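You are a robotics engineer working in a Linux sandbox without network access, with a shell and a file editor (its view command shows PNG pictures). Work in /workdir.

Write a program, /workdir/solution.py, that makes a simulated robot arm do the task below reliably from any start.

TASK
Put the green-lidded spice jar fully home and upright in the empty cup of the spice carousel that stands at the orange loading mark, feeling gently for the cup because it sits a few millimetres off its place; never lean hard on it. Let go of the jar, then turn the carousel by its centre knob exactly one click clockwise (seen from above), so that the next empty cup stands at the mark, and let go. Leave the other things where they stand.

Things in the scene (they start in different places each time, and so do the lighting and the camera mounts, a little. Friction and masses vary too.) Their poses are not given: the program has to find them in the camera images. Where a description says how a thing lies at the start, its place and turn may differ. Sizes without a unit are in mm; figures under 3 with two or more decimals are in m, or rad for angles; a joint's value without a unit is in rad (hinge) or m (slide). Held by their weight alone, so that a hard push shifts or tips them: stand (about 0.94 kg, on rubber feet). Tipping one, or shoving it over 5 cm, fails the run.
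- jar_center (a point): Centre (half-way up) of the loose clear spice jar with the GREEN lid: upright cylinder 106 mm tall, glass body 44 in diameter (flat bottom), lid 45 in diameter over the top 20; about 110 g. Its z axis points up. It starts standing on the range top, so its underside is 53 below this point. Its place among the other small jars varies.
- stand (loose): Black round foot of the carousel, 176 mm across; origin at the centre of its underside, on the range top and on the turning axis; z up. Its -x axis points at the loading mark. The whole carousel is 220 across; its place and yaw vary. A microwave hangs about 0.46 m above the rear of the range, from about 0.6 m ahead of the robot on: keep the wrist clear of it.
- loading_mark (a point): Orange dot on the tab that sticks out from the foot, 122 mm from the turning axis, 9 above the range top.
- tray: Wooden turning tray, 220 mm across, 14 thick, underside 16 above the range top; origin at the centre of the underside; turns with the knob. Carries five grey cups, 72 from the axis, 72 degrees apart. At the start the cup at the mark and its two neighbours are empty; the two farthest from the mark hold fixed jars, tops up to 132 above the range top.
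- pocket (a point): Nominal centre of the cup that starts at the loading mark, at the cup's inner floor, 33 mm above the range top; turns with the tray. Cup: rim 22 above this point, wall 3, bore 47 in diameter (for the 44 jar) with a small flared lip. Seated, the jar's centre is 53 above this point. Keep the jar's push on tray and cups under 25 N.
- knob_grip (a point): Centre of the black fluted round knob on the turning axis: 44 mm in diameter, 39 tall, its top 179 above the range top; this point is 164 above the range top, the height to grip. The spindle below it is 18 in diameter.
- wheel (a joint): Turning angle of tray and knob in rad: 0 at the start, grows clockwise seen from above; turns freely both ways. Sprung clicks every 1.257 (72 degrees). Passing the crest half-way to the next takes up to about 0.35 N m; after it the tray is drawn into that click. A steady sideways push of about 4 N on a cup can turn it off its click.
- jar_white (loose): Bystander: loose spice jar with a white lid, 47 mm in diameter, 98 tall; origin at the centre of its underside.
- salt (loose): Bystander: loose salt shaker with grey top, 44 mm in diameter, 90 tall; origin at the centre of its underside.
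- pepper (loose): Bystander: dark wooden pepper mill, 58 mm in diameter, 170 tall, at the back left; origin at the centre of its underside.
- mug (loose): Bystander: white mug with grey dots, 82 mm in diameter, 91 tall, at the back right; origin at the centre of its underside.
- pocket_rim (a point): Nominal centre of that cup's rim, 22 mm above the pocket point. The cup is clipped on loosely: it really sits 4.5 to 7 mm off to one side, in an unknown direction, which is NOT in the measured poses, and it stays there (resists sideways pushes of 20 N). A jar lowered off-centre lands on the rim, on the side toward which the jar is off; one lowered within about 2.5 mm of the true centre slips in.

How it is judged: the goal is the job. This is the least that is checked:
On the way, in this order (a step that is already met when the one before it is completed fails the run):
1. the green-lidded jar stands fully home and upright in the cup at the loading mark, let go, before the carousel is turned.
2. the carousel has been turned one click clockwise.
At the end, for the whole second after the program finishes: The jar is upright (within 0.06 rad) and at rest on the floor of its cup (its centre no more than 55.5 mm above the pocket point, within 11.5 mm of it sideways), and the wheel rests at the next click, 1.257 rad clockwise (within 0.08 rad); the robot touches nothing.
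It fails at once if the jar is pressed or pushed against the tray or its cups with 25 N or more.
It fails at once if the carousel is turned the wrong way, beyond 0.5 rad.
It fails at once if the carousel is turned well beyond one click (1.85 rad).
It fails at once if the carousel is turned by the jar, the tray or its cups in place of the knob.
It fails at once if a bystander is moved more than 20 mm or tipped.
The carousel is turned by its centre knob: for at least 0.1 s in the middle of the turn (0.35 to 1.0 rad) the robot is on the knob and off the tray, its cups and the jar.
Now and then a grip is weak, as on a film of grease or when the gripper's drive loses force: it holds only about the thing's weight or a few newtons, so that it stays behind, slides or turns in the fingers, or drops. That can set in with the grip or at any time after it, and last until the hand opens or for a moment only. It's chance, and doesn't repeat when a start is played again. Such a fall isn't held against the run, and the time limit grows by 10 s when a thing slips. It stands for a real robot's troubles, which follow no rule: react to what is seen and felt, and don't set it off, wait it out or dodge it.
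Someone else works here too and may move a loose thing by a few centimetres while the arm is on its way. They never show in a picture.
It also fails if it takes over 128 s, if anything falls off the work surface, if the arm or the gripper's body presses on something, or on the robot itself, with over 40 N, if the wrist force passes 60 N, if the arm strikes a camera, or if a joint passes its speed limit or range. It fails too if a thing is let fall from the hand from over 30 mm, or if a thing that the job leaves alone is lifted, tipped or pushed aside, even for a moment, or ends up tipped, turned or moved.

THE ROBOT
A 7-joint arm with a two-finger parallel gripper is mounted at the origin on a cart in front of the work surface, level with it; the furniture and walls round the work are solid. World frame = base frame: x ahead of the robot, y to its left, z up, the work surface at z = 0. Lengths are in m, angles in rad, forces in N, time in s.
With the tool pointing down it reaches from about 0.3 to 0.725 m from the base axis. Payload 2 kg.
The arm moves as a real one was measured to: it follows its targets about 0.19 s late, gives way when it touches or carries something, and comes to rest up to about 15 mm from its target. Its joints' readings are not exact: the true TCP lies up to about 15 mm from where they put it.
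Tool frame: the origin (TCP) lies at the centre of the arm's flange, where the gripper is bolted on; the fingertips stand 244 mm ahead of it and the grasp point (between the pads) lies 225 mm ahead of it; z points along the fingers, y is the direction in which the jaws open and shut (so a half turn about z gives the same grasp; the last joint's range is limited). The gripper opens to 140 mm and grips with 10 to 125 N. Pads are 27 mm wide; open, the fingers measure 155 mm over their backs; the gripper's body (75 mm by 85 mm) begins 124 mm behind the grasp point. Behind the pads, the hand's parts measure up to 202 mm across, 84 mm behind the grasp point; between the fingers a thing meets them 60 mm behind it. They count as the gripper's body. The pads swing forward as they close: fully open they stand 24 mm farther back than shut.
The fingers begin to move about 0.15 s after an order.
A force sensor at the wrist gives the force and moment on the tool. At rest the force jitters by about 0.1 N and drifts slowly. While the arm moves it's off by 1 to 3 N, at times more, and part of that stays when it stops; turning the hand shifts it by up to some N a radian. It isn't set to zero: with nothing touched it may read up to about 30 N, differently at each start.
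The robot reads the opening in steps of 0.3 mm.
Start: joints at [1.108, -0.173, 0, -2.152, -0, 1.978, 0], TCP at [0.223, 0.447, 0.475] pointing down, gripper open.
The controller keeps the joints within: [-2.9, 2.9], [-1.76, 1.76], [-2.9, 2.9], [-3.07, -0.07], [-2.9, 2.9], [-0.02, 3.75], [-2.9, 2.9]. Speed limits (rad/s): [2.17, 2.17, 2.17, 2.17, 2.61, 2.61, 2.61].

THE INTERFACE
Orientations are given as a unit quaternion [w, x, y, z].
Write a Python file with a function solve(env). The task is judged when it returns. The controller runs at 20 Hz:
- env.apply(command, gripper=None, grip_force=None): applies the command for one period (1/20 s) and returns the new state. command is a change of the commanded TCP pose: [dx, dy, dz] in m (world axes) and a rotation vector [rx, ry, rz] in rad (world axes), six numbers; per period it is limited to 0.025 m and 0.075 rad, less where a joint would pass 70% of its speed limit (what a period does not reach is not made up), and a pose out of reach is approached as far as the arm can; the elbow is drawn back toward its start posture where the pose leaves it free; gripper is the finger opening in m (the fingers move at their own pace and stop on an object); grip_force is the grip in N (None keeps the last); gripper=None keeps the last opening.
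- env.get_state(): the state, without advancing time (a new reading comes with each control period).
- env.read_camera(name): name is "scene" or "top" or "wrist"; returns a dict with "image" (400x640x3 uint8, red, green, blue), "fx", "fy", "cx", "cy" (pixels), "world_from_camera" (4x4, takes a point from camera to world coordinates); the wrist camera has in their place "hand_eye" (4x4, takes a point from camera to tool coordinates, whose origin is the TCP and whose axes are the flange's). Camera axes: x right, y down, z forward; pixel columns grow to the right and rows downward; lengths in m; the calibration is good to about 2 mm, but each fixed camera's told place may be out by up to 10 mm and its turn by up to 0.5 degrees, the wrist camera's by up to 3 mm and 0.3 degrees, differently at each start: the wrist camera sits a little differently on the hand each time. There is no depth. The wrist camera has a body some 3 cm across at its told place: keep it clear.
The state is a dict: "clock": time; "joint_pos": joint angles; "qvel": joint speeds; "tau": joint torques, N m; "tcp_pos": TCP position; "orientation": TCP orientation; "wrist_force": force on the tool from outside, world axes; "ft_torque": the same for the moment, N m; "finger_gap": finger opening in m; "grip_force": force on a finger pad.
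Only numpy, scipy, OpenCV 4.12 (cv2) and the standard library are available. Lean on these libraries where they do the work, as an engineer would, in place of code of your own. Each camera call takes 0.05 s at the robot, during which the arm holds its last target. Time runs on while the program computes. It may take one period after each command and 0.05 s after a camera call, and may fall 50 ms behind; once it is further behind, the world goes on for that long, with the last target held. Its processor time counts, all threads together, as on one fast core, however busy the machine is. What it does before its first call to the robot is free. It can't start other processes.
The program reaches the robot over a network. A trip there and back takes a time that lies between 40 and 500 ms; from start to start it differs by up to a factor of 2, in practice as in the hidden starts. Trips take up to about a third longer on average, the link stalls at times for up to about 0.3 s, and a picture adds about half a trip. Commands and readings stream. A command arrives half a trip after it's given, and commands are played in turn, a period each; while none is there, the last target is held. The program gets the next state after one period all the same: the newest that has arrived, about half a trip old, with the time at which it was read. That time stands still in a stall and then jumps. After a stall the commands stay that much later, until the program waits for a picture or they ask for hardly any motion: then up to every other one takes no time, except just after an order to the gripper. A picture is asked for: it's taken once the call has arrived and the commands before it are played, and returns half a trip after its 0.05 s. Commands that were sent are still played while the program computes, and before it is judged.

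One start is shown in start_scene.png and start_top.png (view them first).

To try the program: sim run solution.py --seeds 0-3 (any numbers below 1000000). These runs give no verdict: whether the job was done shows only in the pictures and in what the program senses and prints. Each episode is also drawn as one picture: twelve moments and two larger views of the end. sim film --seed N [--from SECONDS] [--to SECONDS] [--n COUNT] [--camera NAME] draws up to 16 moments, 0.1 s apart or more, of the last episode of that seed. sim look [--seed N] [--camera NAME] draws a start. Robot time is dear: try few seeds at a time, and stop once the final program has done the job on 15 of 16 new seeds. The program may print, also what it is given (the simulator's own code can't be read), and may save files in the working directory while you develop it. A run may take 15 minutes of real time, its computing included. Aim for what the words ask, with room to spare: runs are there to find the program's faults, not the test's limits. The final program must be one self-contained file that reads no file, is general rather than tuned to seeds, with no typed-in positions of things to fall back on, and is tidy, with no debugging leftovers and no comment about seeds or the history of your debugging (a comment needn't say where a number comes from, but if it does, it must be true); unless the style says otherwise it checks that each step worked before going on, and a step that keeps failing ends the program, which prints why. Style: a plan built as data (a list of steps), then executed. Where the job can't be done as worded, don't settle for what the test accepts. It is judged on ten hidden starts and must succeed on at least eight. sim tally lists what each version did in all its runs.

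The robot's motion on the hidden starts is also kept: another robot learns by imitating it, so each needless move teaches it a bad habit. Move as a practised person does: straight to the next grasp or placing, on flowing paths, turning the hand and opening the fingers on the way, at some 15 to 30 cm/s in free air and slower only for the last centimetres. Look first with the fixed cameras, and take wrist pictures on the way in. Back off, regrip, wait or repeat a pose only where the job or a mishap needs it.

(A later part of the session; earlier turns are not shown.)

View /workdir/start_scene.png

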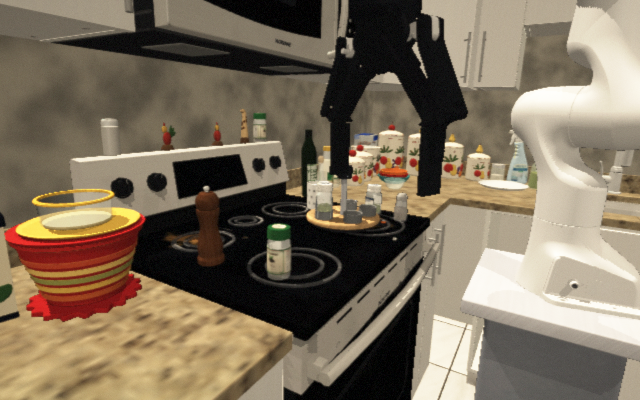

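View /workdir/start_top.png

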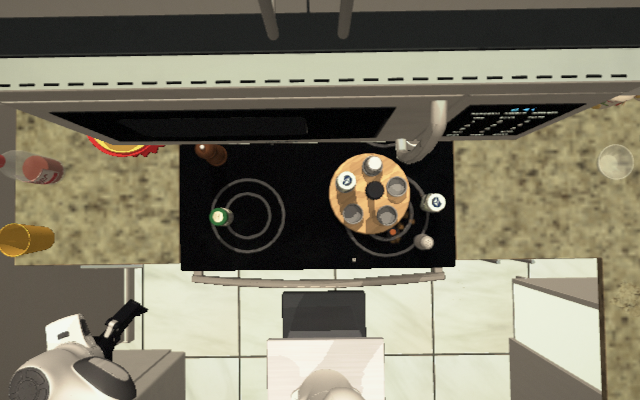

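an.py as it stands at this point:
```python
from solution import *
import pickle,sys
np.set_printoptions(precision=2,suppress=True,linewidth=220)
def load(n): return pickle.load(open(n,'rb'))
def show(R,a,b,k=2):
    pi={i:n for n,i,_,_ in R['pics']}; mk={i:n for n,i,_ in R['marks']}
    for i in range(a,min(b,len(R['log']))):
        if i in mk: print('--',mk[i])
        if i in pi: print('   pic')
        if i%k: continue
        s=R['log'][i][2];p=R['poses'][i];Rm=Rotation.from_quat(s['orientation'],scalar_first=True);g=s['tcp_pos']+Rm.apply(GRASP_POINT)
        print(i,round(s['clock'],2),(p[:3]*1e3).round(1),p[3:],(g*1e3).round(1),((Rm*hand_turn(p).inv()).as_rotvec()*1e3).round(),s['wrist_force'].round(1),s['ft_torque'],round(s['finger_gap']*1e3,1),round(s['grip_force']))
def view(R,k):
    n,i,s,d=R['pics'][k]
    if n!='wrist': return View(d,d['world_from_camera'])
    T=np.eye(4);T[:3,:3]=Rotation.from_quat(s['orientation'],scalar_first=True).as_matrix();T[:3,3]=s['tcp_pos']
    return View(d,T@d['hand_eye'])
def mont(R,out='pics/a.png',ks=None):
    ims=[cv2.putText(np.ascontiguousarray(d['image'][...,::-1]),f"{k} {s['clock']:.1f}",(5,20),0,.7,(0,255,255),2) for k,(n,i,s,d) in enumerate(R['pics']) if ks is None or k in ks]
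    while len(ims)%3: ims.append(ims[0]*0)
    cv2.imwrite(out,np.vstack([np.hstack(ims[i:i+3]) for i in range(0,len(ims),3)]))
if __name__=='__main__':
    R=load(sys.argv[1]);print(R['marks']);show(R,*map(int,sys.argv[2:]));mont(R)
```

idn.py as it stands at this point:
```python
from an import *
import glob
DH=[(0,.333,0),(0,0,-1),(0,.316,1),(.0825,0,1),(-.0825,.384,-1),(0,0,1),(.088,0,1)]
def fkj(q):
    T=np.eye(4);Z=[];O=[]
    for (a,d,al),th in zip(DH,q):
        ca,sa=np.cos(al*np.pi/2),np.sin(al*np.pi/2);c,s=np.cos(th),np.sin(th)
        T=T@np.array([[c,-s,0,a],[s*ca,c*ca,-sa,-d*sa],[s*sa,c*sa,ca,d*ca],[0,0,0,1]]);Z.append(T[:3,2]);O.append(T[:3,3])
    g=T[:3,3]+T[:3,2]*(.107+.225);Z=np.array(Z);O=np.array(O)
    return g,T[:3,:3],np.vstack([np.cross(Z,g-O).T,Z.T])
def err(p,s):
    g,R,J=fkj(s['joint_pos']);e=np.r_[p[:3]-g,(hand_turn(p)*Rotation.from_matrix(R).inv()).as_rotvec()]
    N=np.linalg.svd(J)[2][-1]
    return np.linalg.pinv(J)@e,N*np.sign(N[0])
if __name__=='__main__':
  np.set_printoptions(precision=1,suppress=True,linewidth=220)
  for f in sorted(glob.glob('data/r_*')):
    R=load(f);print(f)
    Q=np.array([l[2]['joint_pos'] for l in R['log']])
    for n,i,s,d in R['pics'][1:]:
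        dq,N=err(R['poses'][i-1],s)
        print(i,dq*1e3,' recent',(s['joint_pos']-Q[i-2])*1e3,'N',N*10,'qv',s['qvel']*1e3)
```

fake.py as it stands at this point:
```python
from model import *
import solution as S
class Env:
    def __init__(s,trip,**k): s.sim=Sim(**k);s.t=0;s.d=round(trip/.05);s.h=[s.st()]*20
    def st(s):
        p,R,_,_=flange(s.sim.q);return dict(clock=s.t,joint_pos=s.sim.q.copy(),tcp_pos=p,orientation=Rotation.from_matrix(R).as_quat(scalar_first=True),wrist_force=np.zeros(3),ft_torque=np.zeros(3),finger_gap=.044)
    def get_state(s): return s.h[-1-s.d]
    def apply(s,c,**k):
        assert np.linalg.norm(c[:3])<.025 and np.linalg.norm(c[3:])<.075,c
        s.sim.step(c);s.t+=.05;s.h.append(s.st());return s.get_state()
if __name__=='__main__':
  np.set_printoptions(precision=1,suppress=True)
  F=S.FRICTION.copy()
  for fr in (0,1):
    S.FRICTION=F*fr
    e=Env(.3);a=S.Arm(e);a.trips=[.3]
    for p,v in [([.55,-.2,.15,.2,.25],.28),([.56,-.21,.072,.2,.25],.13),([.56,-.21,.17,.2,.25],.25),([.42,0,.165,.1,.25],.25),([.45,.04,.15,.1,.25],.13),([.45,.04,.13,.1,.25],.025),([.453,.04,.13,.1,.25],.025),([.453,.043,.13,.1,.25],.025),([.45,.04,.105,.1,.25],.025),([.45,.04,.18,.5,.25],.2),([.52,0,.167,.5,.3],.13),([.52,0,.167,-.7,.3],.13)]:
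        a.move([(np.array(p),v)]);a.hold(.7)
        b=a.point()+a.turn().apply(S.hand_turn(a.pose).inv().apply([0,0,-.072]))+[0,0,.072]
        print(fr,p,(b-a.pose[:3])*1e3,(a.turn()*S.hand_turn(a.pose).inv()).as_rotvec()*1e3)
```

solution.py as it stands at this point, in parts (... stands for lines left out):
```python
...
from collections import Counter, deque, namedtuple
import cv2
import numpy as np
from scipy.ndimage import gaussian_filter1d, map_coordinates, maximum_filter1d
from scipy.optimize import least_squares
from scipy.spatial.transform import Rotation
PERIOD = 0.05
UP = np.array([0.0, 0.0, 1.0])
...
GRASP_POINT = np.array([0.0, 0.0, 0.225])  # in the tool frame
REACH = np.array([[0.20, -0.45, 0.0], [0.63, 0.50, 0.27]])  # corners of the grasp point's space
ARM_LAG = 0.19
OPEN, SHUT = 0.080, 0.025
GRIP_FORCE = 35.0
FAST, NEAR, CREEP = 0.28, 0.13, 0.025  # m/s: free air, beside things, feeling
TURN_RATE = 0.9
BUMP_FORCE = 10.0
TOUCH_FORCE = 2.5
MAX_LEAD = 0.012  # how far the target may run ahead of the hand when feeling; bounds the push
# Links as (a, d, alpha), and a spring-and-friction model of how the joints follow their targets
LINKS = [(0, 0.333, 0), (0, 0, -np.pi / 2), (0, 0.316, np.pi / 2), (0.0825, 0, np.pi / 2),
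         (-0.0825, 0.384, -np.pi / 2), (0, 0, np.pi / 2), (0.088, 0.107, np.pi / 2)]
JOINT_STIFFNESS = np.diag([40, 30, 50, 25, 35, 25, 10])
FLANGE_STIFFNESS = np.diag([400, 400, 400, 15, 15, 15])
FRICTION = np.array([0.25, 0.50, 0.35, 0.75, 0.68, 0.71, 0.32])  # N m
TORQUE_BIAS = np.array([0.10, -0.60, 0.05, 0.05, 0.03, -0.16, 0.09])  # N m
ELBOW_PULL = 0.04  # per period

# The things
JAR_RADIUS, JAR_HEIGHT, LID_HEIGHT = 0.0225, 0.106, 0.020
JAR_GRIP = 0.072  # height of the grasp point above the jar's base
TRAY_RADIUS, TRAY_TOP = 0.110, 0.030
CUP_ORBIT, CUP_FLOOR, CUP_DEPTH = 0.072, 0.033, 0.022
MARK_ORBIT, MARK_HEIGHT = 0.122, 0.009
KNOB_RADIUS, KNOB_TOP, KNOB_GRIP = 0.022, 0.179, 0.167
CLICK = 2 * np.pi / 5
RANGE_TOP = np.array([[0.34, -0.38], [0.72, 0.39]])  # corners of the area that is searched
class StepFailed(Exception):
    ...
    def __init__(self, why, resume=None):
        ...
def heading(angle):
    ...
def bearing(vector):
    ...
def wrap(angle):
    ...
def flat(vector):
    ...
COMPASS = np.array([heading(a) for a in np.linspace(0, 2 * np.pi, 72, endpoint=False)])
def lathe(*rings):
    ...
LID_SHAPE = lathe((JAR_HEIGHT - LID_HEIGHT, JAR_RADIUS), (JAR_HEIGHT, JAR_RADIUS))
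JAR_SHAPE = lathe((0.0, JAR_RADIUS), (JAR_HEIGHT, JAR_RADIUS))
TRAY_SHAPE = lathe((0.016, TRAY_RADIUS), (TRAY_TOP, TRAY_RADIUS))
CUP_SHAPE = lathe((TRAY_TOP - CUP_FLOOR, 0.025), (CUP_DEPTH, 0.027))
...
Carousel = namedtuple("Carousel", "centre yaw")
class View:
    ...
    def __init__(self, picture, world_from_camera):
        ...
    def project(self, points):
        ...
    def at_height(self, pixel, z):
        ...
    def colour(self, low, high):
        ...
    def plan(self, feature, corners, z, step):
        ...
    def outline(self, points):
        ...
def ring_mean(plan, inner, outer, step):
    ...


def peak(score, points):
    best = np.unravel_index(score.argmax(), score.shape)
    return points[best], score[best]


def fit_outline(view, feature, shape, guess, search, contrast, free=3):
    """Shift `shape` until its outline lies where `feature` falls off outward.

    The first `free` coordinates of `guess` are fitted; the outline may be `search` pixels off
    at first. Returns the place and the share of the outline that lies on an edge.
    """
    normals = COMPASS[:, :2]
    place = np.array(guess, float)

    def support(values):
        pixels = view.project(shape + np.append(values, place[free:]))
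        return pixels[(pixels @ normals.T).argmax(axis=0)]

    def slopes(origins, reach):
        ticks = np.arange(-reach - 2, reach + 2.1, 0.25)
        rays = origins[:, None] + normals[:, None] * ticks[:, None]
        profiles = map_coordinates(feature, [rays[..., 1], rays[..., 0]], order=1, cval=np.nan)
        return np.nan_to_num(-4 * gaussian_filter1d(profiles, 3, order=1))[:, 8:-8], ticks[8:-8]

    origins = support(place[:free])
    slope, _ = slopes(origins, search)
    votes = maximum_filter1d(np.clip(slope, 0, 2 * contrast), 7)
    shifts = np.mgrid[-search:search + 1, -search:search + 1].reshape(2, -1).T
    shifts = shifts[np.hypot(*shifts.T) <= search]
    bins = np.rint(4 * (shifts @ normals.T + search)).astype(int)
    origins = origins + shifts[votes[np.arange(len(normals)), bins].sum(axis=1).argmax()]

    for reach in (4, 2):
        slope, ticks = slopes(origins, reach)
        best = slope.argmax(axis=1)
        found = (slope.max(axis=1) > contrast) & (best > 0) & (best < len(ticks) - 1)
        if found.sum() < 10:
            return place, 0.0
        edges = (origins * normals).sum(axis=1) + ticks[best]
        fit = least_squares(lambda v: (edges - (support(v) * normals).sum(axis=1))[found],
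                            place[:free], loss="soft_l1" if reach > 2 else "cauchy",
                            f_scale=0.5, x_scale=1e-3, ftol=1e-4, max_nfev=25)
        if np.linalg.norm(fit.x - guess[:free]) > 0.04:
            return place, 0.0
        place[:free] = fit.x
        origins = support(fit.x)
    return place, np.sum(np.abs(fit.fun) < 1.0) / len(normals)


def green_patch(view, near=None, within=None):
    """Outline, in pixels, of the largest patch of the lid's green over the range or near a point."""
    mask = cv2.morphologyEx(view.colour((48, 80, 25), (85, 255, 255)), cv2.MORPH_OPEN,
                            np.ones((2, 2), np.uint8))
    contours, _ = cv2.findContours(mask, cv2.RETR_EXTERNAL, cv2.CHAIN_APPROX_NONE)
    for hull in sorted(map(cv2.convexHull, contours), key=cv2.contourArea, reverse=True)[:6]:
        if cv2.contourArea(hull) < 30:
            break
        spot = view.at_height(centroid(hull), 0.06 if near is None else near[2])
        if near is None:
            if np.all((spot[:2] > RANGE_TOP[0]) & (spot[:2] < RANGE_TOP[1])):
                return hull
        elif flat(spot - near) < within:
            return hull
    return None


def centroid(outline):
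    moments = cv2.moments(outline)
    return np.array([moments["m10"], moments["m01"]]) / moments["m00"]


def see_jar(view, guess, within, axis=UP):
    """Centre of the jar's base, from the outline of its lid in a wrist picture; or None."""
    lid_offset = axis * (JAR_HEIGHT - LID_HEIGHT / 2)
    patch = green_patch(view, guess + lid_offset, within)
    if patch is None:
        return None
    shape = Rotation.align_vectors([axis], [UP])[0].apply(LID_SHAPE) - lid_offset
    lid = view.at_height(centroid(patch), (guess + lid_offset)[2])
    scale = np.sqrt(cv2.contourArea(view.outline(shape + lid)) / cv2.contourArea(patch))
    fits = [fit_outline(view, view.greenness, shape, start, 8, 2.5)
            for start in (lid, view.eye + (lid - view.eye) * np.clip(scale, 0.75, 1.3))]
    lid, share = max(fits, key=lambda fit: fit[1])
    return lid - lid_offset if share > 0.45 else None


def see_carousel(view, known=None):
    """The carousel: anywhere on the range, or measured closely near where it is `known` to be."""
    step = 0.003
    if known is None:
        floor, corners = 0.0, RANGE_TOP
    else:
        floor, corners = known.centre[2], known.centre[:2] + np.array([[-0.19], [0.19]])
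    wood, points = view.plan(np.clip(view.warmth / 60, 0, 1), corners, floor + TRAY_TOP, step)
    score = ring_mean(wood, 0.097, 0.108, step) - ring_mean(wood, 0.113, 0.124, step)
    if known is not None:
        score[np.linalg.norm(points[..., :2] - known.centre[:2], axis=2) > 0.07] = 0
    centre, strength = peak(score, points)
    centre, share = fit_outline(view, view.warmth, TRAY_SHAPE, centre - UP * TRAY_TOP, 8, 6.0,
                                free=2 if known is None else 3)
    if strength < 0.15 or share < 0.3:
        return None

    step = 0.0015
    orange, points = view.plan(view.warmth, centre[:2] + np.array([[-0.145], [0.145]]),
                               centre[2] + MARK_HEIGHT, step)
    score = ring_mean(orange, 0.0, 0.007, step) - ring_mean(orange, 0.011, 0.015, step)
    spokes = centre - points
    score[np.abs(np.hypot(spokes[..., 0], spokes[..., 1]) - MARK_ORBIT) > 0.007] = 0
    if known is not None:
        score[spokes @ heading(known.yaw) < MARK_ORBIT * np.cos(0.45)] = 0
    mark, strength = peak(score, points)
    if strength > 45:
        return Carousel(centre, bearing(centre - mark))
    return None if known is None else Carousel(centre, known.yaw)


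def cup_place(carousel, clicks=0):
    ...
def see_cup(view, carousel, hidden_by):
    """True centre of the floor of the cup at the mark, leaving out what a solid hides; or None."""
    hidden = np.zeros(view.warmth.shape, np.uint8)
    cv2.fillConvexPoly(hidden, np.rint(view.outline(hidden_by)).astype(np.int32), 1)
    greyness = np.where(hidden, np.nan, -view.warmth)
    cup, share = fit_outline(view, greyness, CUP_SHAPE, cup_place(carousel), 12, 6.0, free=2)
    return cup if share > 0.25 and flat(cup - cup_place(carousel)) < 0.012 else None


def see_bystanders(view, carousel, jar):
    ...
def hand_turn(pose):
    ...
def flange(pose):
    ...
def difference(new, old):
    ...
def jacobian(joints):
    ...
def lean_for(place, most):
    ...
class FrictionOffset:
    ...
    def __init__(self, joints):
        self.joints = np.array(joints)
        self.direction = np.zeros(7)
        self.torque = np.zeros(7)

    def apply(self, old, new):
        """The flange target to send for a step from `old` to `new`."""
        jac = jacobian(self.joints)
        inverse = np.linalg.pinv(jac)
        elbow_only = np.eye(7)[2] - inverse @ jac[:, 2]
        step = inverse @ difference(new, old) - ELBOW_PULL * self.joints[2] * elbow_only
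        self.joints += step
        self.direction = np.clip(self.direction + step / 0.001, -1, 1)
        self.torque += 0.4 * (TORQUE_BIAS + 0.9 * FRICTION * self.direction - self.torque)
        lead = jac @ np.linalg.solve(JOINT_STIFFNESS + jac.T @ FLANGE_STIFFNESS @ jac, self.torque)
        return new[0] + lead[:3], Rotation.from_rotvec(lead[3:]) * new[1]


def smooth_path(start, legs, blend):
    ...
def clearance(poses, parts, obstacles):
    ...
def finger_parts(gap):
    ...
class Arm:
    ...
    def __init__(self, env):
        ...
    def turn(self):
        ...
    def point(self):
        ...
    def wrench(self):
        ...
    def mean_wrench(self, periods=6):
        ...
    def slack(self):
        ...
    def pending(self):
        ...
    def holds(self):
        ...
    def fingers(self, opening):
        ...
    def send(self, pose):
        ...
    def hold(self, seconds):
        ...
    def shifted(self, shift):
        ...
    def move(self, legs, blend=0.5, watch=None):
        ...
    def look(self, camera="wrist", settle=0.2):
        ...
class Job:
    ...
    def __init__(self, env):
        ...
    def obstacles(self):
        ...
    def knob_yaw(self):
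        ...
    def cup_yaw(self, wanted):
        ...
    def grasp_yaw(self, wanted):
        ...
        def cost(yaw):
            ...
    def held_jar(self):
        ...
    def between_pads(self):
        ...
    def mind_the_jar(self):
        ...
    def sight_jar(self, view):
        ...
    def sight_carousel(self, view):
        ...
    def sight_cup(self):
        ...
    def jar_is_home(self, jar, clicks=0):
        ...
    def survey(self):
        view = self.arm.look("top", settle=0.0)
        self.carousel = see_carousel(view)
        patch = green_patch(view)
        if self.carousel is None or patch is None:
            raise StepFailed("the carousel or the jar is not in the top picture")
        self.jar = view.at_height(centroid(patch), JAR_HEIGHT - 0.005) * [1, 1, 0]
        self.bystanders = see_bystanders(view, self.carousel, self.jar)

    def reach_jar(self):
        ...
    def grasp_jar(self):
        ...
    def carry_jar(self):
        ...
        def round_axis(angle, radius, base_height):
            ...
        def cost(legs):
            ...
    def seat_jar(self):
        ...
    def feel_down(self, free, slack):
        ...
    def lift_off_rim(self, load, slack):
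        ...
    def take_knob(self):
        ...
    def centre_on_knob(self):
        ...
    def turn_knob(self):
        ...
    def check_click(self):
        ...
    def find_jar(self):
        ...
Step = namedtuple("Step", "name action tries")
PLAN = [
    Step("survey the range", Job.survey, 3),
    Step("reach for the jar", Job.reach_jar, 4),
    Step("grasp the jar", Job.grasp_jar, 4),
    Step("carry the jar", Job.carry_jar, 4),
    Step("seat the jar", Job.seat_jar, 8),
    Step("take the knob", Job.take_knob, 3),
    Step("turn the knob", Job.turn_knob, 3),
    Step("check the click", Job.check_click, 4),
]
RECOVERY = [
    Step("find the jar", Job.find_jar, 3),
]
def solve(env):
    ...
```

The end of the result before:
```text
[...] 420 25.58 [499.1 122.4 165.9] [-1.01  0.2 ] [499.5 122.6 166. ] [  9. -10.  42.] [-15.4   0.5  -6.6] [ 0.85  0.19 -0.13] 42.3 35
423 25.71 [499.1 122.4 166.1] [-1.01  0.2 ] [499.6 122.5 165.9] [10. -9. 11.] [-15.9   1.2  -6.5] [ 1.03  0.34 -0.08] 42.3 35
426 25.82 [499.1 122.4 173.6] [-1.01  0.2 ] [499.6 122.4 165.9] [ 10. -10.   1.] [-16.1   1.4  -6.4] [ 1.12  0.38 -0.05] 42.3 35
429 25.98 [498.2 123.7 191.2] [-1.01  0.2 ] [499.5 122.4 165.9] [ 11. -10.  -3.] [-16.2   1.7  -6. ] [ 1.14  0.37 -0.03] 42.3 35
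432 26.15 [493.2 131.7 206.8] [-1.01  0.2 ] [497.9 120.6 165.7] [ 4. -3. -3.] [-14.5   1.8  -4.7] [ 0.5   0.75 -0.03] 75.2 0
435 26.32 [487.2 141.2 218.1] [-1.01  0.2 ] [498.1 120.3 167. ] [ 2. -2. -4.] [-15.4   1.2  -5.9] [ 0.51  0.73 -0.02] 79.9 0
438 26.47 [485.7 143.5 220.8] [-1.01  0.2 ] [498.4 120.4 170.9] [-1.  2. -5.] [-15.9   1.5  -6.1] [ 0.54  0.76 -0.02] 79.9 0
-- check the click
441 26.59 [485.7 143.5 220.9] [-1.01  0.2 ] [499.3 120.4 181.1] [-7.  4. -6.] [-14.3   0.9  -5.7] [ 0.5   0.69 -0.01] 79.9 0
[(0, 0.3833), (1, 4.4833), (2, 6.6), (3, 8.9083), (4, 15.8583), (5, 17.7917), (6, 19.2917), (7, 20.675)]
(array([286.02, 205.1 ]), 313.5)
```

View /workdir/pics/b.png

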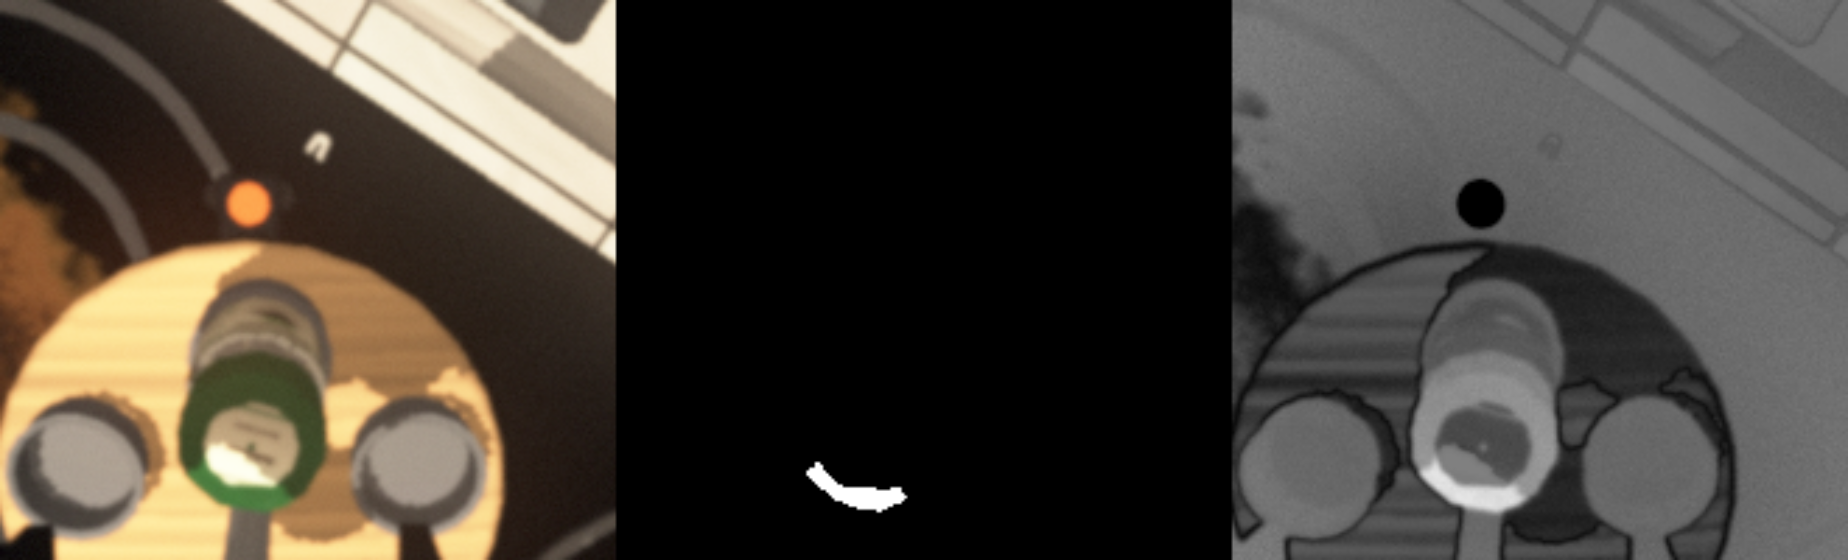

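```bash
cd /workdir; cat > t7.py <<'E'
from an import *
import glob
def unveil(img):
    small=cv2.resize(img,None,fx=1/8,fy=1/8,interpolation=cv2.INTER_AREA)
    veil=cv2.GaussianBlur(np.minimum(cv2.erode(small,np.ones((17,17))),50).astype(np.float32),(0,0),4)
    return img-cv2.resize(veil,img.shape[1::-1])
rows=[]
for f,ks in [('data/r_2736368423112.pkl',(0,1,3,4,5)),('data/r_2739607849204.pkl',(0,1,3,4,5)),('data/r_2774957398717.pkl',(0,1,3,5,6)),('old/r_2215945668906.pkl',(0,1,3,7,8))]:
    R=load(f);a=[];b=[]
    for k in ks:
        img=R['pics'][k][3]['image'];u=cv2.GaussianBlur(unveil(img),(0,0),1)
        g=u[...,1]-np.maximum(u[...,0],u[...,2]);r=g/(u[...,1]+20)
        a.append(cv2.resize(img[...,::-1],None,fx=.6,fy=.6));b.append(cv2.resize(cv2.applyColorMap(np.clip(r*640+64,0,255).astype(np.uint8),cv2.COLORMAP_JET),None,fx=.6,fy=.6))
    rows+=[np.hstack(a),np.hstack(b)]
cv2.imwrite('pics/a.png',np.vstack(rows))
E
python3 t7.py
```

View /workdir/pics/a.png

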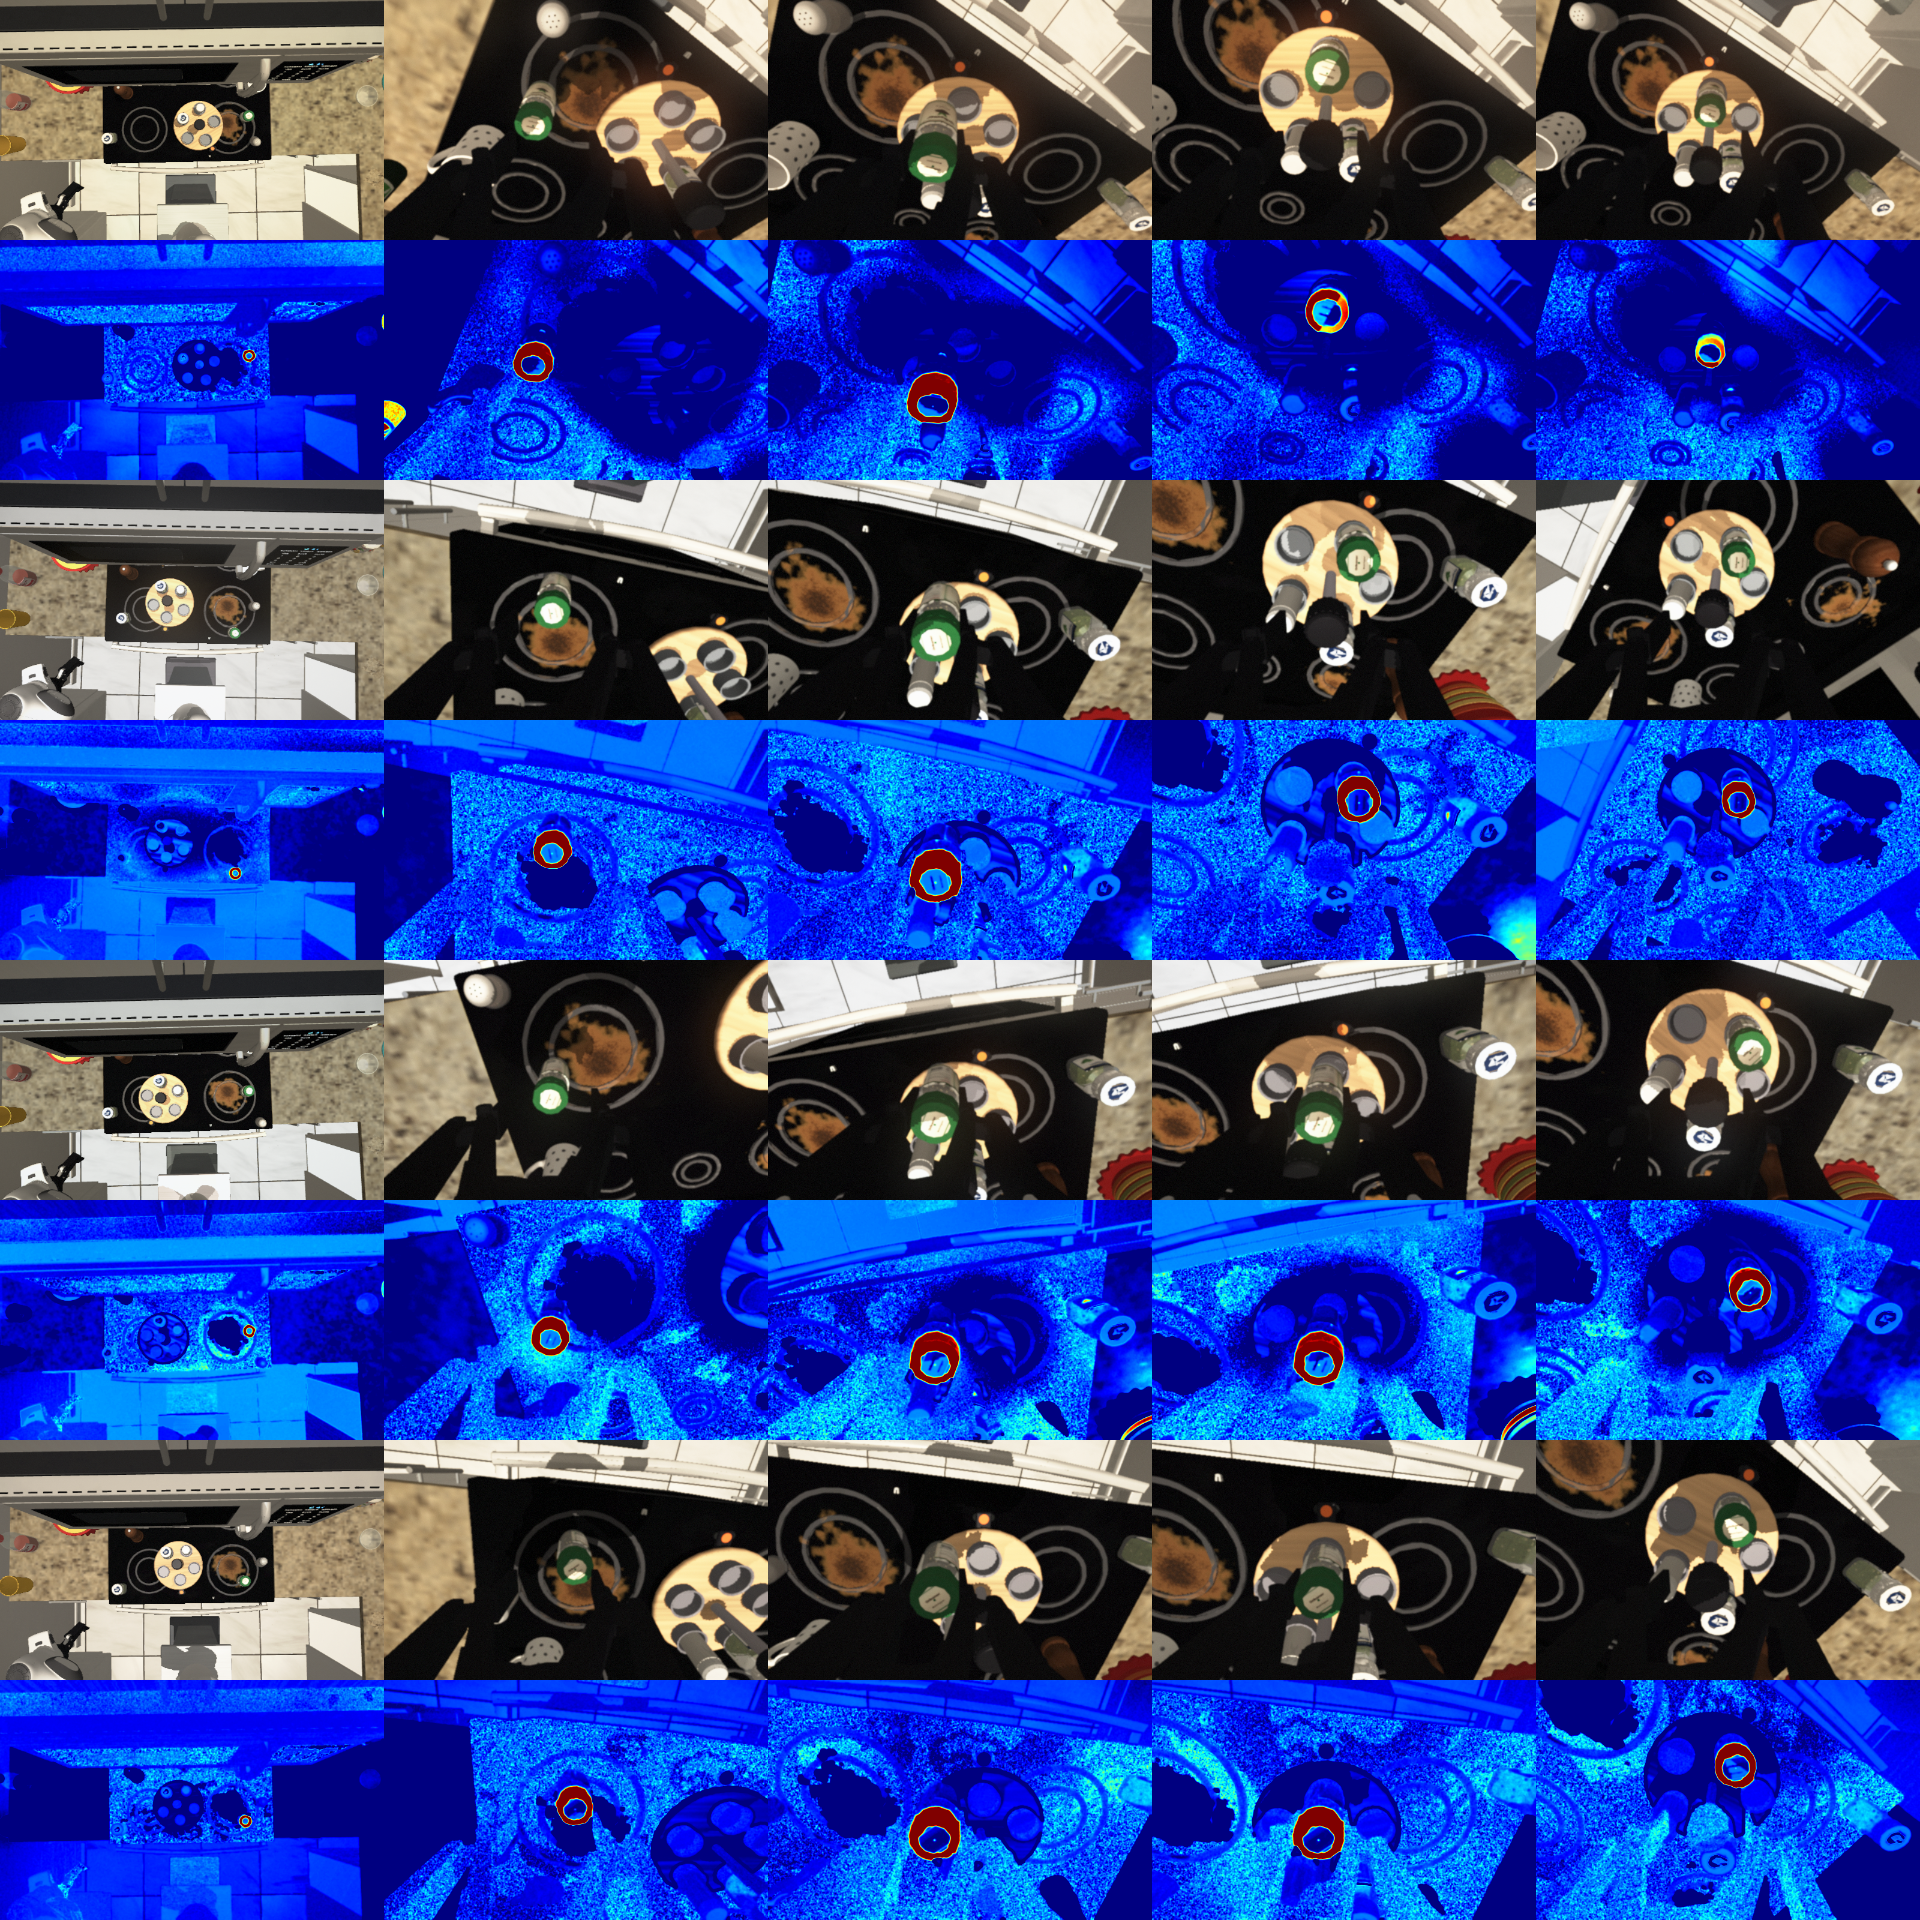

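```bash
cd /workdir; cat > idn4.py <<'E'
from idn import *
import solution as S,glob,sys
np.set_printoptions(precision=2,suppress=True,linewidth=220)
def targets(R):
    s=R['pics'][0][2];p,T=S.flange(np.r_[R['poses'][0]]);out=[]
    for c,k,st in R['log']:
        p=p+c[:3];T=Rotation.from_rotvec(c[3:])*T;out.append((p,T))
    return out
for f in sorted(glob.glob('data/r_*')):
    R=load(f);T=targets(R);print(f)
    for n,i,s,d in R['pics'][1:]:
        J=S.jacobian(s['joint_pos']);K=S.JOINT_STIFFNESS+J.T@S.FLANGE_STIFFNESS@J
        m=(s['tcp_pos'],Rotation.from_quat(s['orientation'],scalar_first=True))
        t=K@np.linalg.pinv(J)@S.difference(T[i-1],m);c=K@np.linalg.pinv(J)@S.difference(T[i-1],S.flange(R['poses'][i-1]))
        dq=s['joint_pos']-R['log'][i-2][2]['joint_pos']
        print(i,'need',t,'given',c,'dq',(dq*1e3).round(),'err',(m[0]+m[1].apply(GRASP_POINT)-R['poses'][i-1][:3])*1e3)
E
python3 idn4.py
```

```text
data/r_2728724336562.pkl
40 need [ 0.29 -0.54  0.48  0.36 -0.34  0.69  0.43] given [-0.   -0.14  0.09 -0.62 -0.18  0.48  0.27] dq [-51.  91.  -1. -20. -42. 105. 141.] err [-2.25 -2.78 -2.5 ]
69 need [ 0.44 -0.3   0.21 -0.03 -0.64  0.58  0.4 ] given [ 0.14 -0.16 -0.07 -0.58 -0.54  0.39  0.38] dq [-9.  6.  9.  0. -2.  6.  2.] err [-1.52 -2.39 -0.85]
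101 need [ 0.44 -1.79 -0.01 -0.15  0.6   0.83 -0.17] given [ 0.22 -0.89 -0.18 -0.62  0.46  0.48 -0.15] dq [-54. -69. -25. -70.   0.  14. -83.] err [-0.53 -2.06 -3.03]
220 need [ 0.21 -0.21 -0.29  0.18  0.67  0.6  -0.2 ] given [ 0.23 -0.15 -0.17 -0.6   0.54  0.48 -0.16] dq [ -4.  98.  15.  31.  26.  55. -17.] err [-2.94 -0.42 -1.41]
301 need [ 0.12 -0.77  0.21  0.22  0.42 -0.8   0.42] given [-0.06 -1.01  0.12  0.74 -0.07 -0.78  0.38] dq [ 45. -53.   1.  23.  21. -75.   4.] err [ 2.3  -1.99  2.01]
data/r_2736368423112.pkl
70 need [-0.42 -0.67 -0.48  0.85  0.18  0.55  0.16] given [ 0.1  -0.72 -0.02  0.67 -0.27  0.47  0.22] dq [-163.  208.  111.   74.  177.   40. -153.] err [-0.99  1.36 -0.19]
101 need [ 0.11 -1.25 -0.73 -0.3  -0.58  0.66  0.37] given [ 0.34 -1.   -0.32 -0.58 -0.38  0.45  0.34] dq [-93.   2.  93.   0. -12.  14.   3.] err [-0.05  2.39 -0.83]
135 need [-0.21 -1.41 -0.08 -0.35  0.1   0.59  0.03] given [ 0.18 -0.96 -0.09 -0.53  0.46  0.19 -0.07] dq [  11. -211.   75. -218.  -18.   38.   96.] err [-0.44  3.01 -1.04]
263 need [ 0.03 -0.21  0.28 -0.11 -0.21  0.59  0.16] given [-0.11 -0.13  0.17 -0.6  -0.32  0.47  0.14] dq [ 4. 38. -0.  0.  0. 29. -0.] err [-2.15 -0.71 -1.03]
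289 need [ 0.   -1.09  0.21 -0.79 -0.67 -0.75 -0.26] given [-0.04 -1.03 -0.05 -0.59 -0.3  -0.78 -0.18] dq [ -28. -143.  -37.  -87.  -48.  -77.  -13.] err [0.85 1.11 0.51]
307 need [ 0.33 -0.98  0.05 -0.67  0.07 -0.74 -0.23] given [ 0.29 -0.92 -0.21 -0.49  0.45 -0.77 -0.15] dq [ 0. -0. -0.  0. -0. -0.  0.] err [0.84 1.11 0.5 ]
325 need [ 0.33 -0.87  0.05 -0.55  0.07 -0.74 -0.23] given [ 0.29 -0.8  -0.21 -0.36  0.45 -0.77 -0.15] dq [-0.  0. -0. -0. -0. -0.  0.] err [0.84 1.11 0.5 ]
data/r_2739607849204.pkl
64 need [-0.06 -0.18 -0.67  0.75  0.31  0.52 -0.13] given [ 0.36 -0.23 -0.28 -0.5   0.38  0.42 -0.14] dq [ -92.  232.  -31.   -1.  108.  205. -127.] err [-1.75  5.05 -1.98]
93 need [-0.07  0.01 -0.62  0.01  0.52 -0.11 -0.18] given [ 0.25 -0.17 -0.22 -0.31  0.48 -0.15 -0.16] dq [-76.  15.  81.   1.  41.   4. -31.] err [-0.24  2.46  0.24]
134 need [-0.29 -0.36  0.11  1.42  0.12  0.76  0.36] given [-0.25 -0.17  0.41  0.68 -0.21  0.47  0.31] dq [41. 14. 46. 13.  5.  5. 83.] err [-3.13 -1.28 -1.9 ]
252 need [ 0.63  0.01  0.08  0.07  0.81  0.59 -0.24] given [ 0.2  -0.15 -0.17 -0.61  0.54  0.46 -0.17] dq [ 22. 134.  -3.  53.  20.  78. -20.] err [-2.9  -2.78 -0.7 ]
333 need [ 0.03 -0.7   0.18  0.04  0.19 -0.82  0.38] given [-0.12 -0.98  0.15  0.72 -0.35 -0.78  0.37] dq [ 46. -59.  -1.  19.  22. -75.   3.] err [ 2.8  -1.8   2.47]
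data/r_2774957398717.pkl
69 need [-0.25 -0.06 -0.51  0.65  0.83  0.42 -0.23] given [ 0.11 -0.16 -0.06  0.76  0.59  0.48 -0.18] dq [-114.  237.   39.   55.  150.  148.  -88.] err [0.73 0.72 0.52]
99 need [-0.01 -1.05 -0.49 -0.28 -0.53  0.51  0.31] given [ 0.26 -0.98 -0.2  -0.59 -0.46  0.48  0.36] dq [-73.  14.  72.  -1.   1.  17.  -1.] err [-0.33  1.78 -0.52]
151 need [ 0.15 -0.93  0.41  0.16  0.08 -0.45  0.31] given [-0.24 -0.28  0.39  0.19 -0.16 -0.46  0.3 ] dq [ 71. -26.  47.  -8.  11. -16. 111.] err [ 1.71 -1.24 -1.49]
222 need [ 0.12  2.33  0.77 -2.45 -0.39  0.05  0.34] given [-0.21 -0.19  0.31 -0.52 -0.38  0.21  0.34] dq [ 25.   2. -26.  -2. -15.   9.  11.] err [ 2.9  -1.59 10.33]
238 need [ 0.41 -1.89  0.37 -0.25  0.16 -0.71  0.1 ] given [-0.17 -0.95  0.25 -0.44 -0.25 -0.78  0.26] dq [ 26. -40. -24.  -2.  -0. -54.  -2.] err [ 2.03 -2.29 -2.88]
362 need [ 0.23 -0.25 -0.27  0.17  0.7   0.6  -0.21] given [ 0.21 -0.16 -0.18 -0.61  0.53  0.48 -0.17] dq [  0.  91.   6.  24.  19.  52. -14.] err [-2.72 -0.94 -1.52]
444 need [ 0.14 -0.83  0.26  0.3   0.35 -0.81  0.41] given [-0.09 -1.03  0.12  0.72 -0.11 -0.79  0.37] dq [ 47. -57.   3.  38.  18. -93.  13.] err [ 2.13 -2.12  1.63]
```

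```bash
cd /workdir; python3 - <<'E'
s=open('solution.py').read()
def rep(a,b):
    global s
    assert s.count(a)==1,(s.count(a),a)
    s=s.replace(a,b)
def between(a,b,new):
    global s
    i=s.index(a);j=s.index(b,i);s=s[:i]+new+s[j:]
rep("""        self.direction = np.zeros(7)
""","""        self.speed = np.zeros(7)  # per period, of the joints that trail their targets
        self.direction = np.zeros(7)
""")
rep("""        self.direction = np.clip(self.direction + step / 0.001, -1, 1)
""","""        self.speed += TRAIL * (step - self.speed)
        self.direction = np.clip(self.direction + self.speed / EPS, -1, 1)
""")
rep("0.9 * FRICTION","GAIN * FRICTION")
rep("ELBOW_PULL = 0.04","TRAIL, EPS, GAIN = 0.3, 0.001, 0.9\nELBOW_PULL = 0.04")
between("def green_patch(","def centroid(",'''def green_patches(view, near=None, within=None):
    """Outlines, in pixels, of the largest green patch over the range or near a point.

    Glare washes the green out, so ever fainter green is admitted.
    """
    red, green, blue = cv2.split(cv2.blur(view.image, (3, 3)).astype(np.int16))
    for margin in (14, 6, 0):
        mask = ((green > red + margin) & (green > blue + 10)).astype(np.uint8)
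        contours, _ = cv2.findContours(mask, cv2.RETR_EXTERNAL, cv2.CHAIN_APPROX_SIMPLE)
        for hull in sorted(map(cv2.convexHull, contours), key=cv2.contourArea, reverse=True):
            if cv2.contourArea(hull) < 60:
                break
            spot = view.at_height(centroid(hull), 0.06 if near is None else near[2])
            if (np.all((spot[:2] > RANGE_TOP[0]) & (spot[:2] < RANGE_TOP[1])) if near is None
                    else flat(spot - near) < within):
                yield hull
                break


''')
between("    patch = green_patch(view, guess + lid_offset","def see_carousel",'''    shape = Rotation.align_vectors([axis], [UP])[0].apply(LID_SHAPE) - lid_offset
    for patch in green_patches(view, guess + lid_offset, within):
        lid = view.at_height(centroid(patch), (guess + lid_offset)[2])
        scale = np.sqrt(cv2.contourArea(view.outline(shape + lid)) / cv2.contourArea(patch))
        if 0.7 < scale < 1.5:
            lid, share = fit_outline(view, view.greenness, shape,
                                     view.eye + (lid - view.eye) * scale, 8, 2.5)
            if share > 0.5:
                return lid - lid_offset
    return None


''')
rep("patch = green_patch(view)","patch = next(green_patches(view), None)")
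rep("def fit_outline(view, feature, shape, guess, search, contrast, free=3):","def fit_outline(view, feature, shape, guess, search, contrast, free=3, swell=False):")
between("        fit = least_squares(","def green_patches",'''
        def misfit(values):
            gaps = (edges - (support(values) * normals).sum(axis=1))[found]
            return gaps - np.mean(gaps[np.abs(gaps - np.median(gaps)) < 1.5]) if swell else gaps

        fit = least_squares(misfit, place[:free], loss="soft_l1" if reach > 2 else "cauchy",
                            f_scale=0.5, x_scale=1e-3, ftol=1e-4, max_nfev=25)
        if np.linalg.norm(fit.x - guess[:free]) > 0.04:
            return place, 0.0
        place[:free] = fit.x
        origins = support(fit.x)
    return place, np.sum(np.abs(fit.fun) < 1.0) / len(normals)


''')
rep("cup_place(carousel), 12, 6.0, free=2)","cup_place(carousel), 12, 6.0, free=2, swell=SWELL)")
rep("TRAIL, EPS,","SWELL = True\nTRAIL, EPS,")
open('solution.py','w').write(s)
E
cat > t8.py <<'E'
from an import *
import glob,solution as S
np.set_printoptions(precision=1,suppress=True,linewidth=220)
for f in sorted(glob.glob('old/r_*')+glob.glob('data/r_*')):
    R=load(f);car=see_carousel(view(R,0));print(f)
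    for k in range(1,len(R['pics'])):
        v=view(R,k);s=R['pics'][k][2];g=s['tcp_pos']+Rotation.from_quat(s['orientation'],scalar_first=True).apply(GRASP_POINT)
        c=see_carousel(v,car);held=s['finger_gap']<.05
        j=see_jar(v,g-UP*.072 if held else g*[1,1,0]+UP*(.033 if k>2 else 0),.05 if held else .15)
        o=[]
        if c and held and k>2 and j is not None:
            for S.SWELL in (0,1):
                cu=see_cup(v,c,JAR_SHAPE+j);o.append(None if cu is None else (cu-c.centre)[:2]*1e3)
        print(' ',k,c and (c.centre*1e3,round(float(c.yaw),3)),'jar',None if j is None else (j-(c.centre if c else 0))*1e3,'cup',*o)
E
python3 t8.py
cat > fake2.py <<'E'
from fake import *
np.set_printoptions(precision=1,suppress=True,linewidth=200)
P=lambda *a:np.array(a,float)
def run(cx,cy,side,sc):
    mid=(FP+FN)/2;hf=(FP-FN)/2*sc
    e=Env(.3,fp=mid+hf,fn=mid-hf);a=S.Arm(e);a.trips=[.3];out=[]
    def rec():
        b=a.point()+a.turn().apply(S.hand_turn(a.pose).inv().apply([0,0,-.072]))+[0,0,.072];out.append((b-a.pose[:3])*1e3)
    jy=cy+side*.25
    a.move([(P(.47,jy+.05,.224,.2,.2),.28),(P(.5,jy,.15,.2,.2),.22)]);a.hold(.6);rec()
    a.move([(P(.51,jy-.01,.136,.2,.2),.13),(P(.51,jy-.01,.072,.2,.2),.13)],.35);a.hold(.7);rec()
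    a.move([(P(.51,jy-.01,.165,.2,.2),.25),(P(cx-.005,cy+side*.065,.165,.2,.2),.25)]);a.hold(.7);rec()
    a.move([(P(cx,cy,.155,.2,.2),.13),(P(cx,cy,.143,.2,.2),.065)],.3);a.hold(.6);rec()
    a.move([(P(cx,cy,.127,.2,.2),.025)],.1);a.hold(.4);rec()
    a.move([(P(cx,cy,.105,.2,.2),.025)],.1);a.hold(.4)
    a.move([(P(cx,cy,.18,.2,.2),.2),(P(cx+.03,cy,.192,.5,.25),.2),(P(cx+.07,cy+.01,.183,.5,.25),.13),(P(cx+.07,cy+.01,.167,.5,.25),.065)],.35);a.hold(.7);rec()
    return np.array(out)
for S.TRAIL,S.EPS,S.GAIN in [(1,.001,.9),(.3,.001,.9),(.2,.001,.9),(.13,.001,.9),(.2,.003,.9),(.2,.001,1.0),(.2,.003,1.0)]:
    o=np.array([run(*c) for c in [(.42,.1,-1,1.1),(.48,-.05,1,1),(.45,.03,-1,.9)]])
    print(S.TRAIL,S.EPS,S.GAIN,np.hypot(o[...,0],o[...,1]).mean(0),np.hypot(*(o[:,4]-o[:,2]).T[:2]))
E
OMP_NUM_THREADS=1 python3 fake2.py
```

```text
data/r_2728724336562.pkl
  1 (array([532.9,  82. ,  -8.7]), -0.304) jar [-90.7 232.2  11.9] cup
  2 None jar [440.5 314.6   2.1] cup
  3 (array([529.3,  91.8,  -0.6]), -0.262) jar [-76.8  75.1  86.6] cup [-73.7  23.7] [-73.7  23.7]
  4 (array([528.1,  89. ,  -1. ]), -0.262) jar [-73.7  24.7  31.2] cup
  5 (array([531.1,  89.8,  -0.5]), -0.262) jar [-1.5 76.3 31.2] cup
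data/r_2736368423112.pkl
  1 (array([511.2, -40.3,  -5.3]), 0.553) jar [  31.2 -214.9   10.3] cup
  2 None jar [ 543.3 -257.3    3.3] cup
  3 (array([512.6, -42.4,  -0.8]), 0.527) jar [-58.9 -67.3  93.7] cup [-66.5 -31.1] [-65.9 -31.4]
  4 (array([513.3, -42.9,  -0.8]), 0.527) jar [-65.9 -29.1  33.3] cup
  5 (array([512. , -44. ,  -1.6]), 0.533) jar [-50.2 -21.9  -1.4] cup
  6 (array([514.1, -44.5,   0. ]), 0.533) jar [-61.9 -27.5  22.9] cup
  7 (array([514. , -44.5,   0.1]), 0.533) jar [-49.8 -22.1  -1.8] cup
data/r_2739607849204.pkl
  1 (array([538.9, 107.7, -16.1]), -0.136) jar [-139.  -301.1   18.5] cup
  2 None jar [ 398.9 -196.8    4.1] cup
  3 (array([533.7,  95.6,   4. ]), -0.15) jar [-105.7  -43.8   84.4] cup [-68.7  11.3] [-68.6  11.3]
  4 (array([532.5,  95.9,   2.7]), -0.15) jar [-68.5  12.7  30.4] cup
  5 (array([535.3,  96.4,   3.7]), -0.15) jar [-9.9 66.6 26.7] cup
data/r_2774957398717.pkl
  1 None jar [ 514.6 -249.6    3.3] cup
  2 None jar [ 512.6 -249.4    1.7] cup
  3 (array([502.9, 120.1,   0.9]), -0.496) jar [-116.9   -2.4   88.9] cup [-60.6  32.5] [-60.5  32.1]
  4 (array([501.4, 122.6,  -1.3]), -0.513) jar [-53.1  32.8  57.9] cup [-59.7  33.1] [-59.2  33.1]
  5 (array([501.5, 121.9,  -0.1]), -0.507) jar [-61.2  28.8  66.4] cup [-60.1  32.7] [-59.7  32.2]
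  6 (array([501.6, 121.5,  -1.8]), -0.496) jar [-54.3  37.9  16.8] cup
  7 (array([502.4, 119.5,  -1.5]), -0.513) jar [20.2 58.3  7.2] cup
old/r_2142586217005.pkl
  1 (array([528. ,  66.3,   2.3]), -0.61) jar [ -1.9 211.7   5.4] cup
  2 None jar [523.4 280.6   4.5] cup
  3 (array([526.2,  68.4,   2.9]), -0.567) jar [-51.5  98.8  85.4] cup [-60.4  33.2] [-60.1  33.2]
  4 (array([525.7,  67.9,   2.7]), -0.567) jar [-58.2  33.4  68. ] cup [-60.   32.9] [-59.5  32.7]
  5 (array([525.1,  68. ,   2.4]), -0.567) jar [-61.8  34.1  33.1] cup [-61.8  33.2] [-61.3  32.8]
  6 (array([525.9,  65.7,   2. ]), -0.584) jar [-60.2  34.7  28.6] cup
  7 (array([524.9,  63.8,   1.4]), -0.584) jar [12.9 66.3 30.4] cup
old/r_2175585037164.pkl
  1 None jar [ 572.8 -210.6    3.9] cup
  2 None jar [ 570.  -210.1    2.5] cup
  3 (array([518.2,  -1.8,   2.5]), -0.485) jar [-102.6   -4.5   87.5] cup [-68.4  38.7] [-68.4  38.7]
  4 (array([519.1,  -0.4,   0.6]), -0.485) jar [-83.7  37.3  70. ] cup [-68.2  38.8] [-68.3  38.3]
  5 (array([517.7,  -0.1,   1.1]), -0.496) jar [-59.9  39.3  56.5] cup [-68.3  38.6] [-67.9  38.6]
  6 (array([518.7,   0.1,   2.2]), -0.496) jar [-51.8  41.5  67. ] cup [-68.1  38.4] [-67.9  38.5]
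  7 (array([518. ,   0.4,   1.4]), -0.48) jar [-70.7  37.4  33.3] cup [-70.4  37.3] [-70.1  37.2]
  8 (array([517.3,  -2.5,  -0.4]), -0.485) jar [-69.4  38.8  32.9] cup
  9 (array([517.7,  -5. ,   0.8]), -0.496) jar [15.3 75.  29.6] cup
old/r_2215945668906.pkl
  1 (array([524.3,  67.5,  -4.3]), 0.116) jar [ -91.4 -267.8    7.3] cup
  2 None jar [ 432.2 -203.9    3.1] cup
  3 (array([524.3,  67.9,  -0.9]), 0.104) jar [-84.8 -71.5  88.6] cup [-66.3  -7.4] [-66.4  -7.6]
  4 (array([524.8,  68.9,   2.3]), 0.094) jar [-78.3  -8.9  65.8] cup [-67.7  -7. ] [-66.8  -8. ]
  5 (array([523.1,  68.7,   2. ]), 0.094) jar [-60.7  -6.5  56.7] cup [-67.1  -7. ] [-66.5  -7. ]
  6 (array([523.1,  68.3,   2. ]), 0.094) jar [-52.   -1.3  67.2] cup [-67.   -7.1] [-66.4  -7. ]
  7 (array([523.1,  69.5,   2.3]), 0.094) jar [-69.1  -7.2  33.9] cup [-68.8  -7. ] [-68.2  -7.1]
  8 (array([524. ,  67.4,   1. ]), 0.094) jar [-67.8  -6.   33.4] cup
  9 (array([523.7,  67.9,   2.5]), 0.094) jar [-28.4  61.2  30.4] cup
1 0.001 0.9 [1.4 1.  1.9 0.5 0.4 3.7] [3.3 1.6 1.9]
0.3 0.001 0.9 [1.3 1.  1.3 0.4 0.4 1.7] [2.5 1.2 1.3]
0.2 0.001 0.9 [1.3 1.  3.3 0.6 0.4 1.1] [2.3 1.3 7.3]
0.13 0.001 0.9 [1.4 1.  3.4 0.9 0.4 1.2] [2.3 1.6 7.3]
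0.2 0.003 0.9 [1.3 1.  3.4 1.  0.4 1.2] [2.3 1.5 7.3]
0.2 0.001 1.0 [0.9 0.9 3.2 0.5 0.3 0.7] [1.3 0.8 8.4]
0.2 0.003 1.0 [0.8 0.9 3.4 0.9 0.3 0.7] [1.3 1.2 8.5]
numpy/_core/fromnumeric.py:3860: RuntimeWarning: Mean of empty slice.
  return _methods._mean(a, axis=axis, dtype=dtype,
numpy/_core/_methods.py:144: RuntimeWarning: invalid value encountered in scalar divide
  ret = ret.dtype.type(ret / rcount)
```

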